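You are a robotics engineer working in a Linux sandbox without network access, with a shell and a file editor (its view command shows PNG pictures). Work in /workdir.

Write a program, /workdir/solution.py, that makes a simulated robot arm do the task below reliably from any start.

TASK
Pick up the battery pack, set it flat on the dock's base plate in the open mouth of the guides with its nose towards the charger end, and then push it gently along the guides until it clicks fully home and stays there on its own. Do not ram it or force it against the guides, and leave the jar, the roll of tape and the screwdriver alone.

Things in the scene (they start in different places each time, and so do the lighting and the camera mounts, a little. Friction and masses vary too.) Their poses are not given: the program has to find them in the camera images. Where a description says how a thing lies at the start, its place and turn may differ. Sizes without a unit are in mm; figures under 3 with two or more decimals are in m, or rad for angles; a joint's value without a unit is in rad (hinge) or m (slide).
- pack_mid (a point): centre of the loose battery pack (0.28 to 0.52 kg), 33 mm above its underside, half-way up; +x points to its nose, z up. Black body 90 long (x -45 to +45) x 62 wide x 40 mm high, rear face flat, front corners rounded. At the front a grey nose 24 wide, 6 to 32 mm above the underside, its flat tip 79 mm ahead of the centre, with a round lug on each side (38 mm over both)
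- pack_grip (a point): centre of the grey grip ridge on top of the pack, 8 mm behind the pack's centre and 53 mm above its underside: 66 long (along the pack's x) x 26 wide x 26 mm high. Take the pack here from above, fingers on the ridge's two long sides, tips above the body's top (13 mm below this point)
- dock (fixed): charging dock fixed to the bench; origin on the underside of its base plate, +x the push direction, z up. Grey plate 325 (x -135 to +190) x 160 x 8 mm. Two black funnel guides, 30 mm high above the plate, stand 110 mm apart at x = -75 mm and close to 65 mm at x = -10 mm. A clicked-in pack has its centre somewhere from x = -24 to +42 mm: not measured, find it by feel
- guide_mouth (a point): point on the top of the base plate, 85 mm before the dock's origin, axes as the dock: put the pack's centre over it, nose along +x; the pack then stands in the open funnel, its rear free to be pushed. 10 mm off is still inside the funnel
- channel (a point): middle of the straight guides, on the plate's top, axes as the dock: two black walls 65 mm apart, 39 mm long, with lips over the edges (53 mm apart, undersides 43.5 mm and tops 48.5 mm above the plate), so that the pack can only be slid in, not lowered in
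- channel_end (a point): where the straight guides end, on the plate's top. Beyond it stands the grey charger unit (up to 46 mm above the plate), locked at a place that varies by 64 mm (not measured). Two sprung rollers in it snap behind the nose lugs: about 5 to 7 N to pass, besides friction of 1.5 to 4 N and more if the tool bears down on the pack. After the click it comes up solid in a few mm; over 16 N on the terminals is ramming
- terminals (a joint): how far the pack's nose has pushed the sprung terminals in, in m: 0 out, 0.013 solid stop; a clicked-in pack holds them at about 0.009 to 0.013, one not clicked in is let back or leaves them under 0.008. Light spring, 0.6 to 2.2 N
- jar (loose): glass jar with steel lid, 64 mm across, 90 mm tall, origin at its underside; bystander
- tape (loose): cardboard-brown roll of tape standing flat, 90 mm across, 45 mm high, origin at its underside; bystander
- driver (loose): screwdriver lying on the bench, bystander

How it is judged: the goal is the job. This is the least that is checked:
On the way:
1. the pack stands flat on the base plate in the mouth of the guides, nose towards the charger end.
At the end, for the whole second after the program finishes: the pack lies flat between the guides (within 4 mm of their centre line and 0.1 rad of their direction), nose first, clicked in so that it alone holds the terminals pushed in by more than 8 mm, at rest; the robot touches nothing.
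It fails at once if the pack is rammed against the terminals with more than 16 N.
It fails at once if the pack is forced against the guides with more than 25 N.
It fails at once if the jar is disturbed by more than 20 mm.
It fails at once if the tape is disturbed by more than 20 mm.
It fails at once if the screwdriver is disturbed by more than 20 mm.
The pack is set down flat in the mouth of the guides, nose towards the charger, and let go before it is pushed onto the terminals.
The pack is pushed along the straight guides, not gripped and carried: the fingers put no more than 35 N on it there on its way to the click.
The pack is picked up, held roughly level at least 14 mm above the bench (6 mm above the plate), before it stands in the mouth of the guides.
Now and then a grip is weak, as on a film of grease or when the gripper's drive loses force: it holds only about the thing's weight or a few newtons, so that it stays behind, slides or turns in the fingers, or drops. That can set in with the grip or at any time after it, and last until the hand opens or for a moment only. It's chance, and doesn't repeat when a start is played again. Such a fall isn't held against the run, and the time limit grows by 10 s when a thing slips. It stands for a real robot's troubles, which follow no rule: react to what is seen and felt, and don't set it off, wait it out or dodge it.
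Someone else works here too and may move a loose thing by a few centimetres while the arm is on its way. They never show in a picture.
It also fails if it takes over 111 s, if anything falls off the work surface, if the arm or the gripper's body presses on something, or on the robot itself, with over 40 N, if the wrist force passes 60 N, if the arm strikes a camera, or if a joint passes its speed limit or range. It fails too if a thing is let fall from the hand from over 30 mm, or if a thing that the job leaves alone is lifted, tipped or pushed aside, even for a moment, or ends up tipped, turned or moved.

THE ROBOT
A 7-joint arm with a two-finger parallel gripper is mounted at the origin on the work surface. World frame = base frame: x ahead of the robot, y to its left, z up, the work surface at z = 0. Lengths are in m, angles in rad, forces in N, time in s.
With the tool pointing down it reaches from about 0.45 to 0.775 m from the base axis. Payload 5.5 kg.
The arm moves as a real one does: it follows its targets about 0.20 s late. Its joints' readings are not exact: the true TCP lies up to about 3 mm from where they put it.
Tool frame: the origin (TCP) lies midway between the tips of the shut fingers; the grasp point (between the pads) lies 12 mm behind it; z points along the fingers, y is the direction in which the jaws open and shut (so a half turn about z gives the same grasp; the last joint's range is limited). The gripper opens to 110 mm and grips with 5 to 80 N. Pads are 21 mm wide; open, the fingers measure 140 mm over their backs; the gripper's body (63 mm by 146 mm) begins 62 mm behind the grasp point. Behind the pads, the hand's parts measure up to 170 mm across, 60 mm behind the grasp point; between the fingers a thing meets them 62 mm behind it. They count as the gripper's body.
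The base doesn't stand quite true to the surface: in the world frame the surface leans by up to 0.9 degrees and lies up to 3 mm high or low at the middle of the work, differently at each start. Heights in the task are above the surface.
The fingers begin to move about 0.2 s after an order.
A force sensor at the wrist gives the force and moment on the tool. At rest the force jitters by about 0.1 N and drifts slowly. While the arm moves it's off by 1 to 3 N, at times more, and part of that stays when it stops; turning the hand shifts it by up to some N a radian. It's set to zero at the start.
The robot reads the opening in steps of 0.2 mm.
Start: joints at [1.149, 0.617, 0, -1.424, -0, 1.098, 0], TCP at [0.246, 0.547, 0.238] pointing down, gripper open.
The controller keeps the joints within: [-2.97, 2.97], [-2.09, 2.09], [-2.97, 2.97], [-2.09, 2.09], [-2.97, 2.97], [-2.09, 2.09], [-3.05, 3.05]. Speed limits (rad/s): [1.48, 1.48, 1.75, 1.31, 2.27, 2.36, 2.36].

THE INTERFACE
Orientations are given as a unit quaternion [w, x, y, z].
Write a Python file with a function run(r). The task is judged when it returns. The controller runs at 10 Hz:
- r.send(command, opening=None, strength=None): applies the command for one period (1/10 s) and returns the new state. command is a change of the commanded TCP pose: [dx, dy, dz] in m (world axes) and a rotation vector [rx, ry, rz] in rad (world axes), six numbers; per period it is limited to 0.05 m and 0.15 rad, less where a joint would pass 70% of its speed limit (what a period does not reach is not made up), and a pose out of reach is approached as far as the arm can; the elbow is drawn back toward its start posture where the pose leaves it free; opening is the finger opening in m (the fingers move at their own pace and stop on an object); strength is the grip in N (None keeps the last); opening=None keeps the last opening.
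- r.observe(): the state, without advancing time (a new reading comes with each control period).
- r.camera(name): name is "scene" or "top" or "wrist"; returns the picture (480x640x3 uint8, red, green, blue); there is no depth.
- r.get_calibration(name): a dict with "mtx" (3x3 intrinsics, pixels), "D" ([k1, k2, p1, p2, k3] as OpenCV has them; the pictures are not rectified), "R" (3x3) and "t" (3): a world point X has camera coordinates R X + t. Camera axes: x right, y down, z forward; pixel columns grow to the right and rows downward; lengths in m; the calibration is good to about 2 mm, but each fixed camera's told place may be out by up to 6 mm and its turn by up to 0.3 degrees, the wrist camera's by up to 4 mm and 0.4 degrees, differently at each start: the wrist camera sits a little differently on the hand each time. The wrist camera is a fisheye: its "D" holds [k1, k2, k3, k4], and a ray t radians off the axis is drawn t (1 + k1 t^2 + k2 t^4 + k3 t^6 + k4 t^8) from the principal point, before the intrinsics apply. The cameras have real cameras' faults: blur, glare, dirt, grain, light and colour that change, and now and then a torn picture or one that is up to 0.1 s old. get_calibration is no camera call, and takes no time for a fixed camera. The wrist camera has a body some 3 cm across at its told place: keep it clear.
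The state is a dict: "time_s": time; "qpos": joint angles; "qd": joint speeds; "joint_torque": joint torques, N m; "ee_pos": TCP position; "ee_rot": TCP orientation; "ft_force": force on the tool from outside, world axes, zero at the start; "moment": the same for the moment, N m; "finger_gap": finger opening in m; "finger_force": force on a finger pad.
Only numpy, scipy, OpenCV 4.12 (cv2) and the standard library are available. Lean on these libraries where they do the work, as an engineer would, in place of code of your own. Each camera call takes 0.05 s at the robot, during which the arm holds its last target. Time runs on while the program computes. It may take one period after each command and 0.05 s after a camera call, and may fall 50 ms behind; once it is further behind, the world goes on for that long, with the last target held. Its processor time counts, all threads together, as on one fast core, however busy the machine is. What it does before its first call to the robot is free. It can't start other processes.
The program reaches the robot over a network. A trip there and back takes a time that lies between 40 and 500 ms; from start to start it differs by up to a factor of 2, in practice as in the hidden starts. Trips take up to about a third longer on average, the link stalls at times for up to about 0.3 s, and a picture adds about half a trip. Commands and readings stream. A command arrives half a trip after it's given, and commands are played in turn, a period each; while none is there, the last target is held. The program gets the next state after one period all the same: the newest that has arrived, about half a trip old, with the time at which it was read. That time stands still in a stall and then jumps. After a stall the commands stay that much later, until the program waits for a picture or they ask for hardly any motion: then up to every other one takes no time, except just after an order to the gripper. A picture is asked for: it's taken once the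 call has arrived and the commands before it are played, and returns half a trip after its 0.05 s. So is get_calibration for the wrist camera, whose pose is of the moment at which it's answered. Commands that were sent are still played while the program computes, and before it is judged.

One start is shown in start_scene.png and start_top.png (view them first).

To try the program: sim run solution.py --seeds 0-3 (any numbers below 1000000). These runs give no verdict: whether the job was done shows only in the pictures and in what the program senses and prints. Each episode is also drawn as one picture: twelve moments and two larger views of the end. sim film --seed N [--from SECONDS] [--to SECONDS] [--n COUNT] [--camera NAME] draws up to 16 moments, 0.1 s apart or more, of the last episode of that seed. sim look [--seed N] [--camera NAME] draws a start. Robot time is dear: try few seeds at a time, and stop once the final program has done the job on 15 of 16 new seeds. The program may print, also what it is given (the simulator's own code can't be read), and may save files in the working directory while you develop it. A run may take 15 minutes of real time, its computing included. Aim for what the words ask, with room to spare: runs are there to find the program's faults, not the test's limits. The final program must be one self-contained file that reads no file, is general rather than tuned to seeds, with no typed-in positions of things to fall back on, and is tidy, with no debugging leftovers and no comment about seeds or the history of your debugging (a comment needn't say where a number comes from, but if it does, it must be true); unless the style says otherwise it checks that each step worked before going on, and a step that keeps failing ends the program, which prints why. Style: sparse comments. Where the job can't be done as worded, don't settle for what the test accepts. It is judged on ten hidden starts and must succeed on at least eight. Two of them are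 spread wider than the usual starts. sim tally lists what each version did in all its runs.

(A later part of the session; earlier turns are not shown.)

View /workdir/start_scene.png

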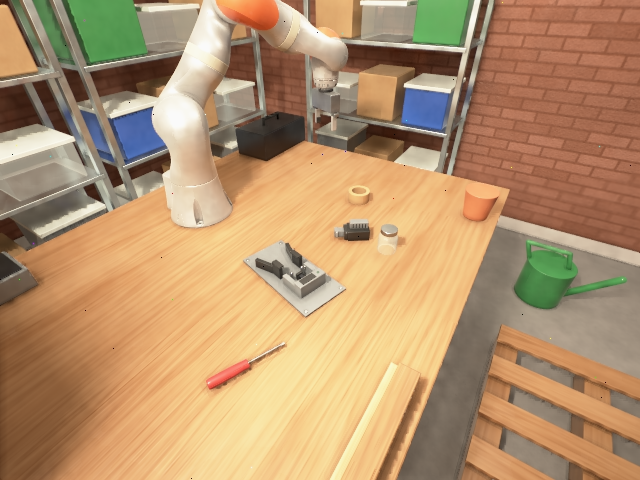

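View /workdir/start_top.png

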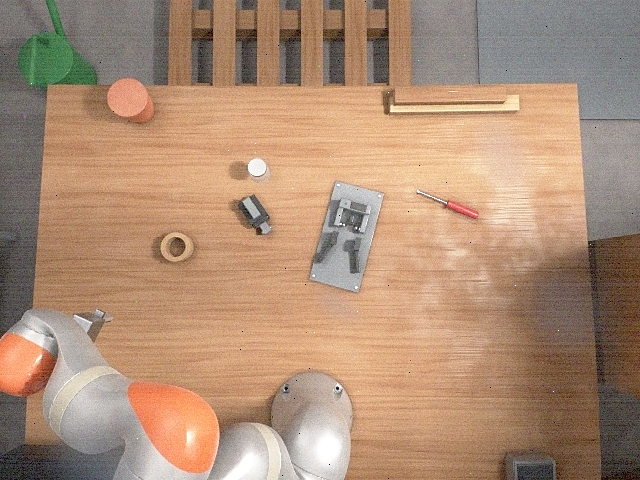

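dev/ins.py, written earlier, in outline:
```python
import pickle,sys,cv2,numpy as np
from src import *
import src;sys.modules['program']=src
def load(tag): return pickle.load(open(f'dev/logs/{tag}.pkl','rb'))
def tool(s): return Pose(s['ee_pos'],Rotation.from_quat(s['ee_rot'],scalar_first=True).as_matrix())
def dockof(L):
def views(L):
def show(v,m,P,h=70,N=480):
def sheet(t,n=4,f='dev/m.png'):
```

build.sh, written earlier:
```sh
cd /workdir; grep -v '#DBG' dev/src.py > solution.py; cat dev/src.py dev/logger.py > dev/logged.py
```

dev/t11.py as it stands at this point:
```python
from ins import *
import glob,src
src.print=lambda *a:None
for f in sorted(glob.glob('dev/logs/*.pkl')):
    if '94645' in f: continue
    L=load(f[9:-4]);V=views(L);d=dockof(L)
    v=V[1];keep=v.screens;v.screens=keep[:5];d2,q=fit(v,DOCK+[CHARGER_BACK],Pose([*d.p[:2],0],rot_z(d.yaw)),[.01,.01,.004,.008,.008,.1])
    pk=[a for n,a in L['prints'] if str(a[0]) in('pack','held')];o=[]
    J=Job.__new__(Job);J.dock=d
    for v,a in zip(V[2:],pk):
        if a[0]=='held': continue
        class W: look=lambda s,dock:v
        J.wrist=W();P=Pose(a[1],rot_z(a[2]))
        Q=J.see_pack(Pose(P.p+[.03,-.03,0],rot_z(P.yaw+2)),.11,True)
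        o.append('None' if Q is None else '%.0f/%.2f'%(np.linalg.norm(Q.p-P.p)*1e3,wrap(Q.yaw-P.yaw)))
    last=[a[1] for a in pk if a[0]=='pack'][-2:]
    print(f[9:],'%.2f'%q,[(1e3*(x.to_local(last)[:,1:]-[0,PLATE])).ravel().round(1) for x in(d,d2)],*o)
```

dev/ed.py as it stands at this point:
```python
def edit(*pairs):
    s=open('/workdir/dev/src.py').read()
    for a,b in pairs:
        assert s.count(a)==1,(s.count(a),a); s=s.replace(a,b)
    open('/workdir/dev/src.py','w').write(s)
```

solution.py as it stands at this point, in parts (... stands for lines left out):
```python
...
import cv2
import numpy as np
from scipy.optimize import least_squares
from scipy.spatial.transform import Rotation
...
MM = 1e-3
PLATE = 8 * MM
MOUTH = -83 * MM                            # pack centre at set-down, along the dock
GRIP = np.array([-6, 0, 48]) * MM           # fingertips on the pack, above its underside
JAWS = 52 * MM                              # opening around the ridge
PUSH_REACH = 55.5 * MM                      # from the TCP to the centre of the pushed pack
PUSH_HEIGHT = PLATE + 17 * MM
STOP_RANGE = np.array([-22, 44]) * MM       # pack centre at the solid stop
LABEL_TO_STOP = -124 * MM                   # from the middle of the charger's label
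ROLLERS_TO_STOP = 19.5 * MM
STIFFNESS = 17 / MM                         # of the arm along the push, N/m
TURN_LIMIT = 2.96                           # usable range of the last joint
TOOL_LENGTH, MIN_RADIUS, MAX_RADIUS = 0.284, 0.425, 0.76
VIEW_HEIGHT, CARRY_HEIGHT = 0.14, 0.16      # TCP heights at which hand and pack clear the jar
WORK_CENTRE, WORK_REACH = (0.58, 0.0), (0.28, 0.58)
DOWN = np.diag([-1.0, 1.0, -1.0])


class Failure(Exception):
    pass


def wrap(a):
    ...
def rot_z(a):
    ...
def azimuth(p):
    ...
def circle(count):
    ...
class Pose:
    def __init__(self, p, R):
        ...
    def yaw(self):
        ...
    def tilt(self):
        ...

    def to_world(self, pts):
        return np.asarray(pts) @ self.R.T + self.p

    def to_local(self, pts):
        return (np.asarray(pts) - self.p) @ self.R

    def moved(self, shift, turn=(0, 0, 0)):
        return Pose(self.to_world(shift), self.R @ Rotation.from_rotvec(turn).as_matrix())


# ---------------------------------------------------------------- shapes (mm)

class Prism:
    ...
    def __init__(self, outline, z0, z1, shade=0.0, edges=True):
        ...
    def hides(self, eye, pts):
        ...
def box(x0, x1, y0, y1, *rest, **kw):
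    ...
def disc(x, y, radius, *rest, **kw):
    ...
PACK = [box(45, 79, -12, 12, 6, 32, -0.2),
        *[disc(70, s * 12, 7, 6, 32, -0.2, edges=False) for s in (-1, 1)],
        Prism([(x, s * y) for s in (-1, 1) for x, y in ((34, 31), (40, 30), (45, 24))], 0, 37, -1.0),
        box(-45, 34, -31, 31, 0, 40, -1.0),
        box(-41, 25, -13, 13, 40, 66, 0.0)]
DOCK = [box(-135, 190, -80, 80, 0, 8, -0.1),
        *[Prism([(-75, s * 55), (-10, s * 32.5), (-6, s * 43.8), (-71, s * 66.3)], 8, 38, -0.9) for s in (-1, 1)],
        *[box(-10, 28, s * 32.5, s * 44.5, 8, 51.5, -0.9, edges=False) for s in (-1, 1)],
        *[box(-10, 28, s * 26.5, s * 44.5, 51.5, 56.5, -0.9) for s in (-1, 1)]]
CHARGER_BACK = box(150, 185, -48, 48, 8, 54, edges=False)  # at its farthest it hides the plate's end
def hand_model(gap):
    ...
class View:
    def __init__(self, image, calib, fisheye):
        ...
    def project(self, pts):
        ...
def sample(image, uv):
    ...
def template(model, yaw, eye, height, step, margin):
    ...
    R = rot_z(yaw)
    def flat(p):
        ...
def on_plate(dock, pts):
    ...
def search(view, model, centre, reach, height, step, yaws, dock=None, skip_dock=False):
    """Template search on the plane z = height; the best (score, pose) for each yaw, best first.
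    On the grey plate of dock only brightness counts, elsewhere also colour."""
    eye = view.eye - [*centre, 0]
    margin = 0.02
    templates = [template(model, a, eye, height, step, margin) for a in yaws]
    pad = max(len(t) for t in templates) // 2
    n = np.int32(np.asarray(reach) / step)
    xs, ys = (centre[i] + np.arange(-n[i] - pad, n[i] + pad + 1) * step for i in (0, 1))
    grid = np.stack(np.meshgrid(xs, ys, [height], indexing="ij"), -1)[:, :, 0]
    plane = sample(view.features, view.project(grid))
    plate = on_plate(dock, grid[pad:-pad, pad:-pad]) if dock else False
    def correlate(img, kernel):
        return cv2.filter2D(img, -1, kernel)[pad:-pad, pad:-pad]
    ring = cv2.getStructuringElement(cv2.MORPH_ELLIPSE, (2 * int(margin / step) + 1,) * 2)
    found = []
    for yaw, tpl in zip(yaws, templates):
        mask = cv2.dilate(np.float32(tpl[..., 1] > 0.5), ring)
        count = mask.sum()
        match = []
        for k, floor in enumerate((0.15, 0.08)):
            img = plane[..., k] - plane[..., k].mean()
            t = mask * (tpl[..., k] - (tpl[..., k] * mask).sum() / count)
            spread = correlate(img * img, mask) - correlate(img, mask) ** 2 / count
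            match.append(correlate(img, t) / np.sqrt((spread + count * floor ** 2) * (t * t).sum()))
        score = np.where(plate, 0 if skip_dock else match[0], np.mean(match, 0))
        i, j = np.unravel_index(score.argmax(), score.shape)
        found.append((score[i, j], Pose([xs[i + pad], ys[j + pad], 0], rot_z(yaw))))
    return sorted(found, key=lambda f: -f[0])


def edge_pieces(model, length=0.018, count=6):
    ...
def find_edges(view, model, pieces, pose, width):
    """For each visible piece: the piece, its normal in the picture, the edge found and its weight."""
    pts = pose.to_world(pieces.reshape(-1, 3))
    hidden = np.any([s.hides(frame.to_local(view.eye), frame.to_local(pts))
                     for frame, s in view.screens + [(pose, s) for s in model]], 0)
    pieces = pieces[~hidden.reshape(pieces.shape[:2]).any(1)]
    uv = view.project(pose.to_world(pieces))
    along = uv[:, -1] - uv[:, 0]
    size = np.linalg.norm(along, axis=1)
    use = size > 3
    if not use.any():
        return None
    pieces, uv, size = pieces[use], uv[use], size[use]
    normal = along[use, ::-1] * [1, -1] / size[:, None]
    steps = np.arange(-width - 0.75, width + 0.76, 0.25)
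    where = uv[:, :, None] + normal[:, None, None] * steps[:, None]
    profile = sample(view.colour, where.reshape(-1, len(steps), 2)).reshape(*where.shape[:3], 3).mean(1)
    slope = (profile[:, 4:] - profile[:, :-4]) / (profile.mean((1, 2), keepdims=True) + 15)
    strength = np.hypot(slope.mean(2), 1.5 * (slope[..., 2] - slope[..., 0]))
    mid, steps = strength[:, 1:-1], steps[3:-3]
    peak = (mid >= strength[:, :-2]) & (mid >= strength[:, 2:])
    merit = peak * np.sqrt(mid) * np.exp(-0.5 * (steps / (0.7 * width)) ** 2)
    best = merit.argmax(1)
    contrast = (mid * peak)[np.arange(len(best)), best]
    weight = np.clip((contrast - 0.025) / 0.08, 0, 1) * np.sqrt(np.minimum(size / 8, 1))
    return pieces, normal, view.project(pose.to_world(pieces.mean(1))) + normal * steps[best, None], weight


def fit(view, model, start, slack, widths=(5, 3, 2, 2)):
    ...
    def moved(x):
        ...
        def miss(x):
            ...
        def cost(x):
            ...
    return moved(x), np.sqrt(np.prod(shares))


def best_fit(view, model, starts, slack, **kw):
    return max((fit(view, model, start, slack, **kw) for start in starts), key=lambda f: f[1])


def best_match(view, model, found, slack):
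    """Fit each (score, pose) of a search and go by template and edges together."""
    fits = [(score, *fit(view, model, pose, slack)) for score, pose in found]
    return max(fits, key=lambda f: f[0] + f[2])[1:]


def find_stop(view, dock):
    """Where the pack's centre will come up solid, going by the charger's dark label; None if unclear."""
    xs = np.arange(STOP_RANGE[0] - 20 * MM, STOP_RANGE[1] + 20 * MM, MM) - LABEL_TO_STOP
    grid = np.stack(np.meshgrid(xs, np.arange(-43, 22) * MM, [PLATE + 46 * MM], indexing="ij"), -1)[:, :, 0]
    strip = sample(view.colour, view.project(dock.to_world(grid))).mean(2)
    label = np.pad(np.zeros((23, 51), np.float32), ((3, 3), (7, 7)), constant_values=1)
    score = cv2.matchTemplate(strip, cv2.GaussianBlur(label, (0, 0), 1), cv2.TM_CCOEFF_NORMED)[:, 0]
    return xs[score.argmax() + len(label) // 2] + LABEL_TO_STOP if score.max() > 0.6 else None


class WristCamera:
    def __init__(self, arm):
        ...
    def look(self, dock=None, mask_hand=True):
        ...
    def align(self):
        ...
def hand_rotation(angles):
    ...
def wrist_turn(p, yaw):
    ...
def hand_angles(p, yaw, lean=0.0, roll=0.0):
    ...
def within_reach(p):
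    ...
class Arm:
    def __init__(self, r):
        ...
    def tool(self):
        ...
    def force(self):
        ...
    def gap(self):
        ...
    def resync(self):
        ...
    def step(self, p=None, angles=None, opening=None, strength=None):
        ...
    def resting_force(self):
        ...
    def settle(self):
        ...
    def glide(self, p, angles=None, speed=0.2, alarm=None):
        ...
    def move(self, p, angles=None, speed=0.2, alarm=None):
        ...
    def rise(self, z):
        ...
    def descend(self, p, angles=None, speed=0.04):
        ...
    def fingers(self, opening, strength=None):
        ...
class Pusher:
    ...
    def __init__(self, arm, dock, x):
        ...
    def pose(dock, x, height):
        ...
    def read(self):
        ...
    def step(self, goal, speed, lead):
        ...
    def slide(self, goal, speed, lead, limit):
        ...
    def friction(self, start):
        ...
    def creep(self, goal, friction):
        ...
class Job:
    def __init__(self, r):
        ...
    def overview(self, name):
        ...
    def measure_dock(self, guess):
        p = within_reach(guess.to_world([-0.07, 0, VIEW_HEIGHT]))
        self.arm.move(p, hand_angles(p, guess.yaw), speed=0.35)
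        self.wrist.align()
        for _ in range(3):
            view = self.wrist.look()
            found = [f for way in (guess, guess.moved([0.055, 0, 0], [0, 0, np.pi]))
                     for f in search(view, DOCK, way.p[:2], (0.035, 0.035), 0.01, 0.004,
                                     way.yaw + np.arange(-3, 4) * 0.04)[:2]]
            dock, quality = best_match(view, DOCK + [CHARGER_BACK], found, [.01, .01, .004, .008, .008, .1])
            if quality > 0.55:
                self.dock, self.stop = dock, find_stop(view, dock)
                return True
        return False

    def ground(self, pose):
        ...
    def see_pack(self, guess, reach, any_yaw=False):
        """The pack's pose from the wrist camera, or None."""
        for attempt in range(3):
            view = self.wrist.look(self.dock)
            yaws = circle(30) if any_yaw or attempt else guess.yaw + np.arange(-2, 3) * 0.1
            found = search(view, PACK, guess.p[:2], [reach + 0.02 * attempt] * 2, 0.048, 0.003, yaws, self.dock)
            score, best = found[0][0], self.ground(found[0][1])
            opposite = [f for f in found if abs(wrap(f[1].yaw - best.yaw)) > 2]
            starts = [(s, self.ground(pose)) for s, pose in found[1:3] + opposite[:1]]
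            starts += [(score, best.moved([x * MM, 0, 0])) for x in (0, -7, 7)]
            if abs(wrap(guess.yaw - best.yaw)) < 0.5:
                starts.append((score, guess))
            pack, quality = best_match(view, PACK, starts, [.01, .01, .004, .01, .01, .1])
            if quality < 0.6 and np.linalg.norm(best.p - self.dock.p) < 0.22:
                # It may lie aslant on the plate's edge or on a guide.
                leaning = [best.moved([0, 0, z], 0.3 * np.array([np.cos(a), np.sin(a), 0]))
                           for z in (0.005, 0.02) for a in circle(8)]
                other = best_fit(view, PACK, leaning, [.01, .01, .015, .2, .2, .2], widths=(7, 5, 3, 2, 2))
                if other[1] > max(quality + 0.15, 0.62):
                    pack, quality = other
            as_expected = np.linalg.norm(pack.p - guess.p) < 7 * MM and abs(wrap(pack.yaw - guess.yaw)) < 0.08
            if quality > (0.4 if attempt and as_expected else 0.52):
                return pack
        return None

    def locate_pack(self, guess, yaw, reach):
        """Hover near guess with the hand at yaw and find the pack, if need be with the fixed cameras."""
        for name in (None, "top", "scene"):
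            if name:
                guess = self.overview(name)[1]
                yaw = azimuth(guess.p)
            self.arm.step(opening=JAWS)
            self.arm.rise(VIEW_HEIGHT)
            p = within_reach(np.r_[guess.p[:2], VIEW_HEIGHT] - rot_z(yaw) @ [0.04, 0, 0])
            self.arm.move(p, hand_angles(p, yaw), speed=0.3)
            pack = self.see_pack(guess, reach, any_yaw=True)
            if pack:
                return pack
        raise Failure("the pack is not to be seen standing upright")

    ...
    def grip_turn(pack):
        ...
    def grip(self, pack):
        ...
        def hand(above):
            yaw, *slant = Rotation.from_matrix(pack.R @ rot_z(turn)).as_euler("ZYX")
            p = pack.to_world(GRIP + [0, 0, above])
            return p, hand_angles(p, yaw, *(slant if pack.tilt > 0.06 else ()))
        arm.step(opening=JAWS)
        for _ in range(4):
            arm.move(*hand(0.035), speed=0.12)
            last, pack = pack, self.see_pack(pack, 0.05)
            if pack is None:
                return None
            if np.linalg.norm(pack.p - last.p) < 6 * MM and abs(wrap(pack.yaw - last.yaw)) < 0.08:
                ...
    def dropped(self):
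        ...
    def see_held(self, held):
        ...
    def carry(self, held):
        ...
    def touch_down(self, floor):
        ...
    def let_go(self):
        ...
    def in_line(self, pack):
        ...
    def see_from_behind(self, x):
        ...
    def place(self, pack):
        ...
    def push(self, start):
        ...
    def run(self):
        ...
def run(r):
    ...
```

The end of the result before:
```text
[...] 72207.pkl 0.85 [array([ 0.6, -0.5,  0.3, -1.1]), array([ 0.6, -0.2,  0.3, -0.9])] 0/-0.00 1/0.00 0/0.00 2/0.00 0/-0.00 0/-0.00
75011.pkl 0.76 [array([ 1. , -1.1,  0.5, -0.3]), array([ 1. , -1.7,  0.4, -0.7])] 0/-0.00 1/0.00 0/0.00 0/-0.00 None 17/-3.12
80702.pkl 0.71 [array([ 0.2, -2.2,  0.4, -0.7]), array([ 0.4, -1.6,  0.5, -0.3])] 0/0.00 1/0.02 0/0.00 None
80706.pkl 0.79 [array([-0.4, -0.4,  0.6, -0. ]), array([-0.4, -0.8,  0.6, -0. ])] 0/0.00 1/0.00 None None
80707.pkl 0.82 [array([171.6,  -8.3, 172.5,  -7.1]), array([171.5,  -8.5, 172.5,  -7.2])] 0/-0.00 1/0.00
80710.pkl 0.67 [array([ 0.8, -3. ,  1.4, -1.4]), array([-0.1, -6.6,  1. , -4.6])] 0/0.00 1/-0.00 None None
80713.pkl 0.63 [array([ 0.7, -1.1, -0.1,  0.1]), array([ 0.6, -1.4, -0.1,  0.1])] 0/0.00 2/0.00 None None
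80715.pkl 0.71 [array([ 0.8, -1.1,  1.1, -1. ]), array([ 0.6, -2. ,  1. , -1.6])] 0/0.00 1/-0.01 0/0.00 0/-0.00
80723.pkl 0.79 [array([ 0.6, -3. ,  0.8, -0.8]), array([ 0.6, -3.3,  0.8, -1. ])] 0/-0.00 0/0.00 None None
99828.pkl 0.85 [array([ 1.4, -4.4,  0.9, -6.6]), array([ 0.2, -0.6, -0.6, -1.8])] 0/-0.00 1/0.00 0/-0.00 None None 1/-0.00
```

```bash
cd /workdir/dev; python3 - <<'E'
from ed import edit
s=open('src.py').read()
a=s.index("            score, best = found[0][0]");b=s.index("            if quality < 0.6 and np.linalg")
edit(('''the best (score, pose) for each yaw, best first.''','''the distinct matches as (score, pose), best first.'''),
('''        i, j = np.unravel_index(score.argmax(), score.shape)
        found.append((score[i, j], Pose([xs[i + pad], ys[j + pad], 0], rot_z(yaw))))
    return sorted(found, key=lambda f: -f[0])
''','''        peaks = np.argwhere(score == cv2.dilate(score, np.ones((9, 9))))
        for i, j in peaks[np.argsort(-score[tuple(peaks.T)])[:4]]:
            found.append((score[i, j], xs[i + pad], ys[j + pad], yaw))
    distinct = []
    for score, x, y, yaw in sorted(found, reverse=True):
        pose = Pose([x, y, 0], rot_z(yaw))
        if not any(pose.near(other, 0.02, 0.5) for _, other in distinct):
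            distinct.append((score, pose))
        if len(distinct) == 8:
            break
    return distinct
'''),
('''    def moved(self, shift''','''    def near(self, other, distance, turn):
        return np.linalg.norm(self.p - other.p) < distance and abs(wrap(self.yaw - other.yaw)) < turn

    def moved(self, shift'''),
(s[a:b],'''            starts = [(score, self.ground(pose)) for score, pose in found if score > found[0][0] - 0.3]
            starts += [(score, guess) for score, pose in starts if pose.near(guess, 0.025, 0.5)]
            best, _ = best_match(view, PACK, starts, LYING)
            nearby = [best.moved([x * MM, 0, 0]) for x in (0, -8, 8)]
            pack, quality = best_fit(view, PACK, map(self.ground, nearby), LYING)
'''),
('''            as_expected = np.linalg.norm(pack.p - guess.p) < 7 * MM and abs(wrap(pack.yaw - guess.yaw)) < 0.08
            if quality > (0.4 if attempt and as_expected else 0.52):''','''            if quality > (0.4 if attempt and pack.near(guess, 9 * MM, 0.08) else 0.52):'''),
('if np.linalg.norm(pack.p - last.p) < 6 * MM and abs(wrap(pack.yaw - last.yaw)) < 0.08:','if pack.near(last, 7 * MM, 0.08):'),
('''DOWN = np.diag''','''LYING = [.01, .01, .004, .009, .009, .1]    # slack in the fit of a thing that lies flat
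DOWN = np.diag'''),
)
s=open('src.py').read()
a=s.index("            found = [f for way in");b=s.index("            if quality > 0.55:\n                self.dock")
edit((s[a:b],'''            score, best = max((search(view, DOCK, way.p[:2], (0.035, 0.035), 0.01, 0.004, way.yaw + turns)[0]
                               for way in (guess, guess.moved([0.055, 0, 0], [0, 0, np.pi]))), key=lambda f: f[0])
            best, _ = fit(view, model, best, LYING)
            starts = [Pose([*best.p[:2], z * MM], rot_z(best.yaw)) for z in (-9, -6, -3, 0, 3, 6)]
            dock, quality = best_fit(view, model, starts, LYING, widths=(3, 2, 2))
            print("dock", dock.p, Rotation.from_matrix(dock.R).as_euler("xyz"), quality, score, guess.p)  #DBG
'''),
('''        self.wrist.align()
''','''        self.wrist.align()
        model, turns = DOCK + [CHARGER_BACK], np.arange(-3, 4) * 0.04
'''))
s=open('t11.py').read()
s=s.replace("d2,q=fit(v,DOCK+[CHARGER_BACK],Pose([*d.p[:2],0],rot_z(d.yaw)),[.01,.01,.004,.008,.008,.1])","d2,q=best_fit(v,DOCK+[CHARGER_BACK],[Pose([*d.p[:2],z*MM],rot_z(d.yaw)) for z in(-9,-6,-3,0,3,6)],LYING,widths=(3,2,2))")
s=s.replace("J.dock=d\n","J.dock=d2\n").replace("        Q=J.see","        Q0=J.see_pack(P.moved([.003,.002,0]),.03);o.append('[%s]'%(Q0 and round(1e3*np.linalg.norm(Q0.p-P.p))))\n        Q=J.see")
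open('t11.py','w').write(s)
E
sh build.sh; cd ..; time python3 dev/t11.py
```

```text
08275.pkl 0.86 [array([221.8, -15.4,  95.1,  -8.4]), array([221.6, -18. ,  94.8, -10.2])] [0] 0/-0.00 [4] 3/0.01 [56] 56/-2.37 [56] 56/-2.36 [57] 57/-2.42 [None] 176/2.75 [None] 199/2.88 [25] None [None] 183/2.58 [None] 188/1.06 [40] 163/2.54
47156.pkl 0.75 [array([ 0.2, -2.5,  0.3, -1.5]), array([ 0.2, -1.5,  0.4, -1. ])] [0] 0/0.00 [1] 1/0.00 [0] 1/0.00 [0] 0/0.00 [0] None [0] 0/-0.00
72207.pkl 0.86 [array([ 0.6, -0.5,  0.3, -1.1]), array([ 0.6, -0.5,  0.3, -1. ])] [0] 0/-0.00 [6] 6/-0.01 [0] 0/0.00 [1] 2/-0.00 [0] 0/-0.00 [0] 1/-0.00
75011.pkl 0.81 [array([ 1. , -1.1,  0.5, -0.3]), array([ 1. , -1.3,  0.4, -0.2])] [0] 0/-0.00 [1] 1/0.00 [0] 0/0.00 [0] 0/-0.00 [0] 0/-0.00 [1] 18/-3.13
80702.pkl 0.73 [array([ 0.2, -2.2,  0.4, -0.7]), array([ 0.4, -2.1,  0.5, -0.7])] [0] 0/0.00 [0] 0/0.00 [0] 0/0.00 [0] 0/-0.00
80706.pkl 0.81 [array([-0.4, -0.4,  0.6, -0. ]), array([-0.4, -0.7,  0.6,  0. ])] [0] 0/0.00 [0] 0/0.00 [0] 0/0.00 [0] 1/0.00
80707.pkl 0.86 [array([171.6,  -8.3, 172.5,  -7.1]), array([171.6,  -8.8, 172.5,  -7.6])] [0] 0/-0.00 [1] 1/-0.00
80710.pkl 0.80 [array([ 0.8, -3. ,  1.4, -1.4]), array([-2.4, -0.8, -0.8,  0.8])] [0] 0/-0.00 [1] 1/0.00 [0] None [0] 0/-0.00
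80713.pkl 0.63 [array([ 0.7, -1.1, -0.1,  0.1]), array([ 0.7, -1.3, -0.1,  0.3])] [4] 0/-0.00 [2] 1/0.00 [0] None [1] 1/0.00
80715.pkl 0.74 [array([ 0.8, -1.1,  1.1, -1. ]), array([ 0.7, -2. ,  1.1, -1.7])] [0] 0/-0.00 [1] 1/-0.02 [0] 0/-0.00 [0] 0/-0.00
80723.pkl 0.80 [array([ 0.6, -3. ,  0.8, -0.8]), array([ 0.7, -3.3,  0.9, -0.9])] [0] 0/0.00 [0] 1/-0.00 [1] 1/-0.00 [0] 0/-0.00
99828.pkl 0.85 [array([ 1.4, -4.4,  0.9, -6.6]), array([ 0.3, -0.2, -0.6, -1.5])] [1] 0/-0.00 [2] 1/-0.00 [1] 1/-0.00 [9] None [0] 45/0.01 [1] 1/-0.00

real	1m59.661s
user	1m59.014s
sys	0m0.407s
```

```bash
cd /workdir/dev; cat > t12.py <<'E'
from ins import *
import glob,src
code=open('dev/src.py').read()
Ls=[load(f[9:-4]) for f in sorted(glob.glob('dev/logs/*.pkl')) if f[9:14] not in('94645','08275','80707')]
for w in(1.5,2.5,4):
    g={};exec(code.replace('1.5 * (slope','%s * (slope'%w),g);rows=[]
    for L in Ls:
        V=views(L);d=dockof(L);v=V[1];v.screens=v.screens[:5]
        d2,q=g['best_fit'](v,DOCK+[CHARGER_BACK],[Pose([*d.p[:2],z*MM],rot_z(d.yaw)) for z in(-9,-6,-3,0,3,6)],LYING,widths=(3,2,2))
        last=[a[1] for n,a in L['prints'] if str(a[0])=='pack'][-2:]
        rows.append([q,*(1e3*(d2.to_local(last)[:,1:]-[0,PLATE])).ravel()])
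    rows=np.array(rows);print(w,rows.mean(0),rows.std(0),np.abs(rows).max(0))
for L in Ls+[load('08275')]:
    V=views(L);d=dockof(L);o=[]
    pk=[a for n,a in L['prints'] if str(a[0]) in('pack','held')]
    for v,a in zip(V[2:],pk):
        if a[0]=='held' or not(np.linalg.norm(a[1]-d.p)<.25): continue
        f=search(v,PACK,a[1][:2]+[.03,-.03],(.11,.11),.048,.003,circle(30),d);r=[]
        for s,P in f+[(0,Pose(a[1],rot_z(a[2])))]:
            P.p[2]=d.p[2]+PLATE*on_plate(d,P.p);Q,q=fit(v,PACK,P,LYING)
            s2=search(v,PACK,Q.p[:2],(.003,.003),.048,.003,[Q.yaw],d)[0][0];r.append((s2+q,s2,q,Q.near(Pose(a[1],rot_z(a[2])),.006,.1),s))
        tr=r.pop();fa=max([x for x in r if not x[3]])
        o.append('T%.2f+%.2f%s F%.2f+%.2f |'%(tr[1],tr[2],'' if any(x[3] for x in r) else '(missed)',fa[1],fa[2]))
    print(*o)
E
cd ..; python3 dev/t12.py
```

```text
1.5 [ 0.7772  0.1725 -1.3577  0.2628 -0.5964] [0.0644 0.9236 0.8746 0.5614 0.7631] [0.8591 2.3816 3.2687 1.0586 1.7227]
2.5 [ 0.7936  0.3098 -2.1278  0.368  -1.3824] [0.0607 0.6542 1.2165 0.4637 0.6399] [0.8827 1.2772 4.3147 1.0224 2.3653]
4 [ 0.8316  0.2902 -2.0932  0.3828 -1.5582] [0.0269 0.8055 0.8511 0.5061 0.7679] [0.8762 1.9151 3.896  1.0811 2.8373]
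T0.46+0.89 F0.40+0.44 | T0.36+0.80(missed) F0.47+0.36 | T0.31+0.96(missed) F0.50+0.33 | T0.42+0.84 F0.39+0.59 |
T0.62+0.85 F0.41+0.49 | T0.59+0.70 F0.45+0.48 | T0.48+0.75 F0.36+0.59 | T0.55+0.73 F0.42+0.49 |
T0.73+0.67 F0.56+0.28 | T0.58+0.71 F0.44+0.45 | T0.72+0.73 F0.58+0.41 | T0.66+0.60 F0.56+0.55 | T0.35+0.67 F0.38+0.54 | T0.34+0.63(missed) F0.44+0.68 |
T0.77+0.79 F0.59+0.52 | T0.68+0.75 F0.55+0.49 | T0.44+0.85 F0.33+0.53 | T0.43+0.87 F0.41+0.32 |
T0.40+0.75 F0.36+0.41 | T0.42+0.73 F0.39+0.43 |
T0.37+0.83(missed) F0.49+0.26 | T0.40+0.89 F0.47+0.36 |
T0.23+0.59(missed) F0.43+0.19 | T0.39+0.78 F0.37+0.47 |
T0.40+0.81(missed) F0.51+0.28 | T0.47+0.94 F0.44+0.28 |
T0.39+0.64 F0.48+0.24 | T0.41+0.64 F0.38+0.38 |
T0.49+0.80 F0.46+0.33 | T0.35+0.70(missed) F0.43+0.40 | T0.38+0.85(missed) F0.52+0.42 | T0.51+0.88(missed) F0.49+0.46 |
T0.32+0.31(missed) F0.40+0.60 | T0.32+0.33(missed) F0.40+0.58 | T0.36+0.34(missed) F0.48+0.69 | T0.28+0.24 F0.29+0.20 | T0.03+0.24(missed) F0.43+0.50 | T0.23+0.32(missed) F0.27+0.28 | T0.26+0.34(missed) F0.28+0.37 | T0.09+0.16(missed) F0.45+0.52 |
```

```bash
cd /workdir/dev; python3 - <<'E'
from ed import edit
s=open('src.py').read()
a=s.index("    def correlate(img, kernel):");b=s.index("        peaks = np.argwhere")
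edit((s[a:b],'''    def correlate(img, kernel):
        return cv2.filter2D(img, -1, kernel)[pad:-pad, pad:-pad]
    def match(img, tpl, mask, floor):
        img, count = img - img.mean(), mask.sum()
        tpl = mask * (tpl - (tpl * mask).sum() / count)
        spread = correlate(img * img, mask) - correlate(img, mask) ** 2 / count
        return correlate(img, tpl) / np.sqrt((spread + count * floor ** 2) * (tpl * tpl).sum())
    ring = cv2.getStructuringElement(cv2.MORPH_ELLIPSE, (2 * int(margin / step) + 1,) * 2)
    found = []
    for yaw, tpl in zip(yaws, templates):
        inside = np.float32(tpl[..., 1] > 0.95)
        mask = cv2.dilate(inside, ring)
        score = np.mean([match(plane[..., k], tpl[..., k], mask, floor) for k, floor in enumerate((0.15, 0.08))], 0)
        if np.any(plate):
            score = np.where(plate, 0 if skip_dock else match(plane[..., 0], tpl[..., 0], inside, 0.08), score)
'''),
('On the grey plate of dock only brightness counts, elsewhere also colour.','On the cluttered plate of dock only the shades within the outline count.'),
('1.5 * (slope','2 * (slope'))
s=open('t12.py').read().replace("for w in(1.5,2.5,4)","for w in()");open('t12.py','w').write(s)
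E
cd ..; python3 dev/t12.py
```

```text
T0.76+0.85 F0.56+0.34 | T0.69+0.78(missed) F0.70+0.50 | T0.65+0.98 F0.70+0.25 | T0.72+0.84 F0.48+0.48 |
T0.62+0.82 F0.60+0.23 | T0.60+0.72 F0.73+0.16 | T0.78+0.75 F0.79+0.15 | T0.82+0.73 F0.58+0.46 |
T0.73+0.65 F0.56+0.37 | T0.58+0.75 F0.46+0.48 | T0.72+0.73 F0.58+0.36 | T0.66+0.63 F0.56+0.54 | T0.80+0.62 F0.79+0.52 | T0.78+0.71(missed) F0.83+0.71 |
T0.77+0.77 F0.58+0.52 | T0.68+0.75 F0.55+0.55 | T0.84+0.85 F0.72+0.30 | T0.85+0.87 F0.60+0.58 |
T0.85+0.75 F0.70+0.45 | T0.87+0.73 F0.68+0.45 |
T0.80+0.83 F0.63+0.49 | T0.83+0.85 F0.68+0.54 |
T0.65+0.57 F0.63+0.22 | T0.77+0.76 F0.59+0.61 |
T0.76+0.81 F0.65+0.19 | T0.80+0.91 F0.53+0.53 |
T0.83+0.58 F0.71+0.35 | T0.87+0.64 F0.66+0.49 |
T0.80+0.89 F0.69+0.25 | T0.69+0.67(missed) F0.75+0.39 | T0.82+0.87 F0.67+0.55 | T0.83+0.94 F0.68+0.56 |
T0.58+0.28(missed) F0.87+0.69 | T0.58+0.35(missed) F0.87+0.69 | T0.53+0.24(missed) F0.84+0.72 | T0.27+0.22(missed) F0.46+0.29 | T0.02+0.25(missed) F0.66+0.87 | T0.23+0.38(missed) F0.27+0.31 | T0.26+0.39(missed) F0.35+0.36 | T0.09+0.16(missed) F0.29+0.50 |
```

```bash
cd /workdir/dev; python3 - <<'E'
from ed import edit
s=open('src.py').read()
a=s.index("def best_match(");b=s.index("def find_stop(")
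c=s.index("            found = search(view, PACK, guess.p[:2], [reach");d=s.index("    def locate_pack")
edit((s[a:b],'''def fit_pack(view, dock, starts, slack, **kw):
    """The best fit of the pack, rated from 0 to 2 by its edges and its shades together."""
    def rated(pose, quality):
        middle = pose.to_world([0, 0, 0.048])
        return pose, quality + search(view, PACK, middle[:2], (0.004, 0.004), 0.048, 0.003, [pose.yaw], dock)[0][0]
    return max((rated(*fit(view, PACK, start, slack, **kw)) for start in starts), key=lambda f: f[1])


'''),
(s[c:d],'''            found = search(view, PACK, guess.p[:2], [reach + 0.02 * attempt] * 2, 0.048, 0.003, yaws, self.dock)
            starts = [self.ground(pose) for score, pose in found if score > found[0][0] - 0.25]
            best, _ = fit_pack(view, self.dock, starts + [guess], LYING)
            starts = [self.ground(best.moved([x * MM, 0, 0])) for x in (-8, 8)]
            pack, rating = fit_pack(view, self.dock, starts + [best], LYING)
            if rating < 1.3 and np.linalg.norm(best.p - self.dock.p) < 0.22:
                # It may lie aslant on the plate's edge or on a guide.
                starts = [best.moved([0, 0, z], 0.3 * np.array([np.cos(a), np.sin(a), 0]))
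                          for z in (0.005, 0.02) for a in circle(8)]
                aslant = fit_pack(view, self.dock, starts, [.01, .01, .015, .2, .2, .2], widths=(7, 5, 3, 2, 2))
                if aslant[1] > rating + 0.15:
                    pack, rating = aslant
            print("pack", pack.p, round(pack.yaw, 3), round(pack.tilt, 3), rating, found[0][0], guess.p)  #DBG
            if rating > (0.95 if attempt and pack.near(guess, 9 * MM, 0.08) else 1.15):
                return pack
        return None

'''))
E
sh build.sh; cd ..; python3 dev/t11.py | sed 's/\[array.*)\]//';  (cat dev/logged.py dev/inject.py; echo "DIST=0.10") > dev/inj.py; sim run dev/inj.py --seeds 12
```

```text
08275.pkl 0.90  [1] 0/-0.00 [3] 3/0.00 [56] 56/-2.37 [56] 56/-2.36 [57] 57/-2.42 [None] None [None] None [95] 154/-1.98 [None] 168/2.63 [None] 171/2.63 [None] 163/-0.64
47156.pkl 0.78  [1] 1/-0.00 [1] 2/0.00 [0] 0/-0.00 [0] 0/0.00 [1] 0/-0.00 [0] 0/-0.00
72207.pkl 0.88  [1] 1/-0.00 [1] 1/0.00 [0] 1/0.00 [1] 1/-0.00 [0] 0/-0.00 [0] 0/-0.00
75011.pkl 0.83  [0] 0/-0.00 [1] 2/0.00 [0] 1/0.00 [1] 0/0.00 [0] 1/-0.00 [1] 18/-3.13
80702.pkl 0.72  [1] 0/0.00 [0] 0/-0.00 [0] 0/-0.00 [0] 0/-0.00
80706.pkl 0.81  [1] 1/0.00 [1] 1/0.00 [0] 0/-0.00 [1] 0/0.00
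80707.pkl 0.81  [0] 0/-0.00 [2] 2/-0.00
80710.pkl 0.70  [0] 0/0.00 [1] 1/-0.00 [1] 0/-0.00 [0] 0/-0.00
80713.pkl 0.64  [2] 2/-0.00 [0] 0/0.00 [1] 1/-0.00 [1] 1/-0.00
80715.pkl 0.74  [1] 0/0.00 [1] 1/-0.02 [0] 0/-0.00 [1] 1/-0.00
80723.pkl 0.82  [1] 1/0.00 [1] 1/-0.00 [1] 2/0.00 [1] 1/-0.00
99828.pkl 0.86  [0] 0/-0.00 [0] 2/-0.00 [1] 0/-0.00 [9] 23/-1.59 [0] 1/0.00 [1] 1/-0.01
seed 12: ran (64.84 s, 2.77 s of it while the program computed)
  peaks (forces smoothed over 0.04 s; joint_speed as a share of its limit): {'wrist_N': 12.4, 'joint_speed': 0.53}
  printed:
    4.5 hand [-0.0001  0.0001 -0.0046] 0.9198662110077999
    5.0 dock [ 0.5245 -0.0043 -0.001 ] [ 0.0004 -0.0168 -0.3404] 0.856378574461101 0.5857476 [0.524 0.007 0.   ]
    5.0 label 0.9148127
    8.3 pack [ 0.5304  0.2852 -0.0042] -1.882 0.008 1.429965716917986 0.7756746 [0.53 0.29 0.  ]
    10.5 pack [ 0.5309  0.2855 -0.0062] -1.886 0.009 1.2549325892923255 0.6993507 [ 0.5304  0.2852 -0.0042]
    13.4 grip 0.025911999999999998 39.9593460559845 [ 0.5382  0.9134 -0.0569 -1.4716  0.0655  0.7584  2.3423]
    14.8 weight 4.281772266950989 39.9480664730072
    INJECT 17.75 0.09681972001130587
    18.8 the pack slipped from the fingers: looking for it
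    21.2 pack [0.4616 0.04   0.0051] -0.651 0.009 1.6113700014043548 0.8161136 [0.4399 0.026  0.007 ]
    23.4 pack [0.4617 0.0404 0.0045] -0.656 0.013 1.4058332601090955 0.74346954 [0.4616 0.04   0.0051]
    26.2 grip 0.025911999999999998 39.93452310562134 [ 0.0406  0.6831  0.0694 -1.9538 -0.0902  0.5077  0.8296]
    27.7 weight 4.460911430320016 39.934730529785156
    32.1 held [ 0.0014  0.0003 -0.0009] 0.03432889533761077 0.7895420339517227
    33.4 lower [0.     0.     0.0049]
    36.1 down [ 0.      0.0001 -0.0011] [ 0.024   0.6608  0.0421 -2.0064 -0.0563  0.4755  0.4475]
    39.1 pack [0.4463 0.0239 0.0048] -0.348 0.022 1.5984240410756394 0.874008 [0.4461 0.0235 0.0056]
    41.9 push -0.08297875747060708 0.03600000000000009 [ 0.0161  0.7268  0.0687 -2.0411  0.0259  0.5092  0.3874] [-0.3404  0.1462  0.    ]
    51.9 rollers 0.01667024183182869 1.019126756721705
    60.7 end 0.0365264806110355 6.041092196221613 0.0006112165473631456 0.00020259727827984857 True
    63.5 pack [ 0.557  -0.0155  0.0044] -0.339 0.014 1.5449023699974984 0.7724361 [ 0.5588 -0.0164  0.0076]
    63.5 the pack is clicked in at x = 34.5 mm
    log 08275
seed 12 drawn, picture: /workdir/pics/film_16_12.png
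1 run
```

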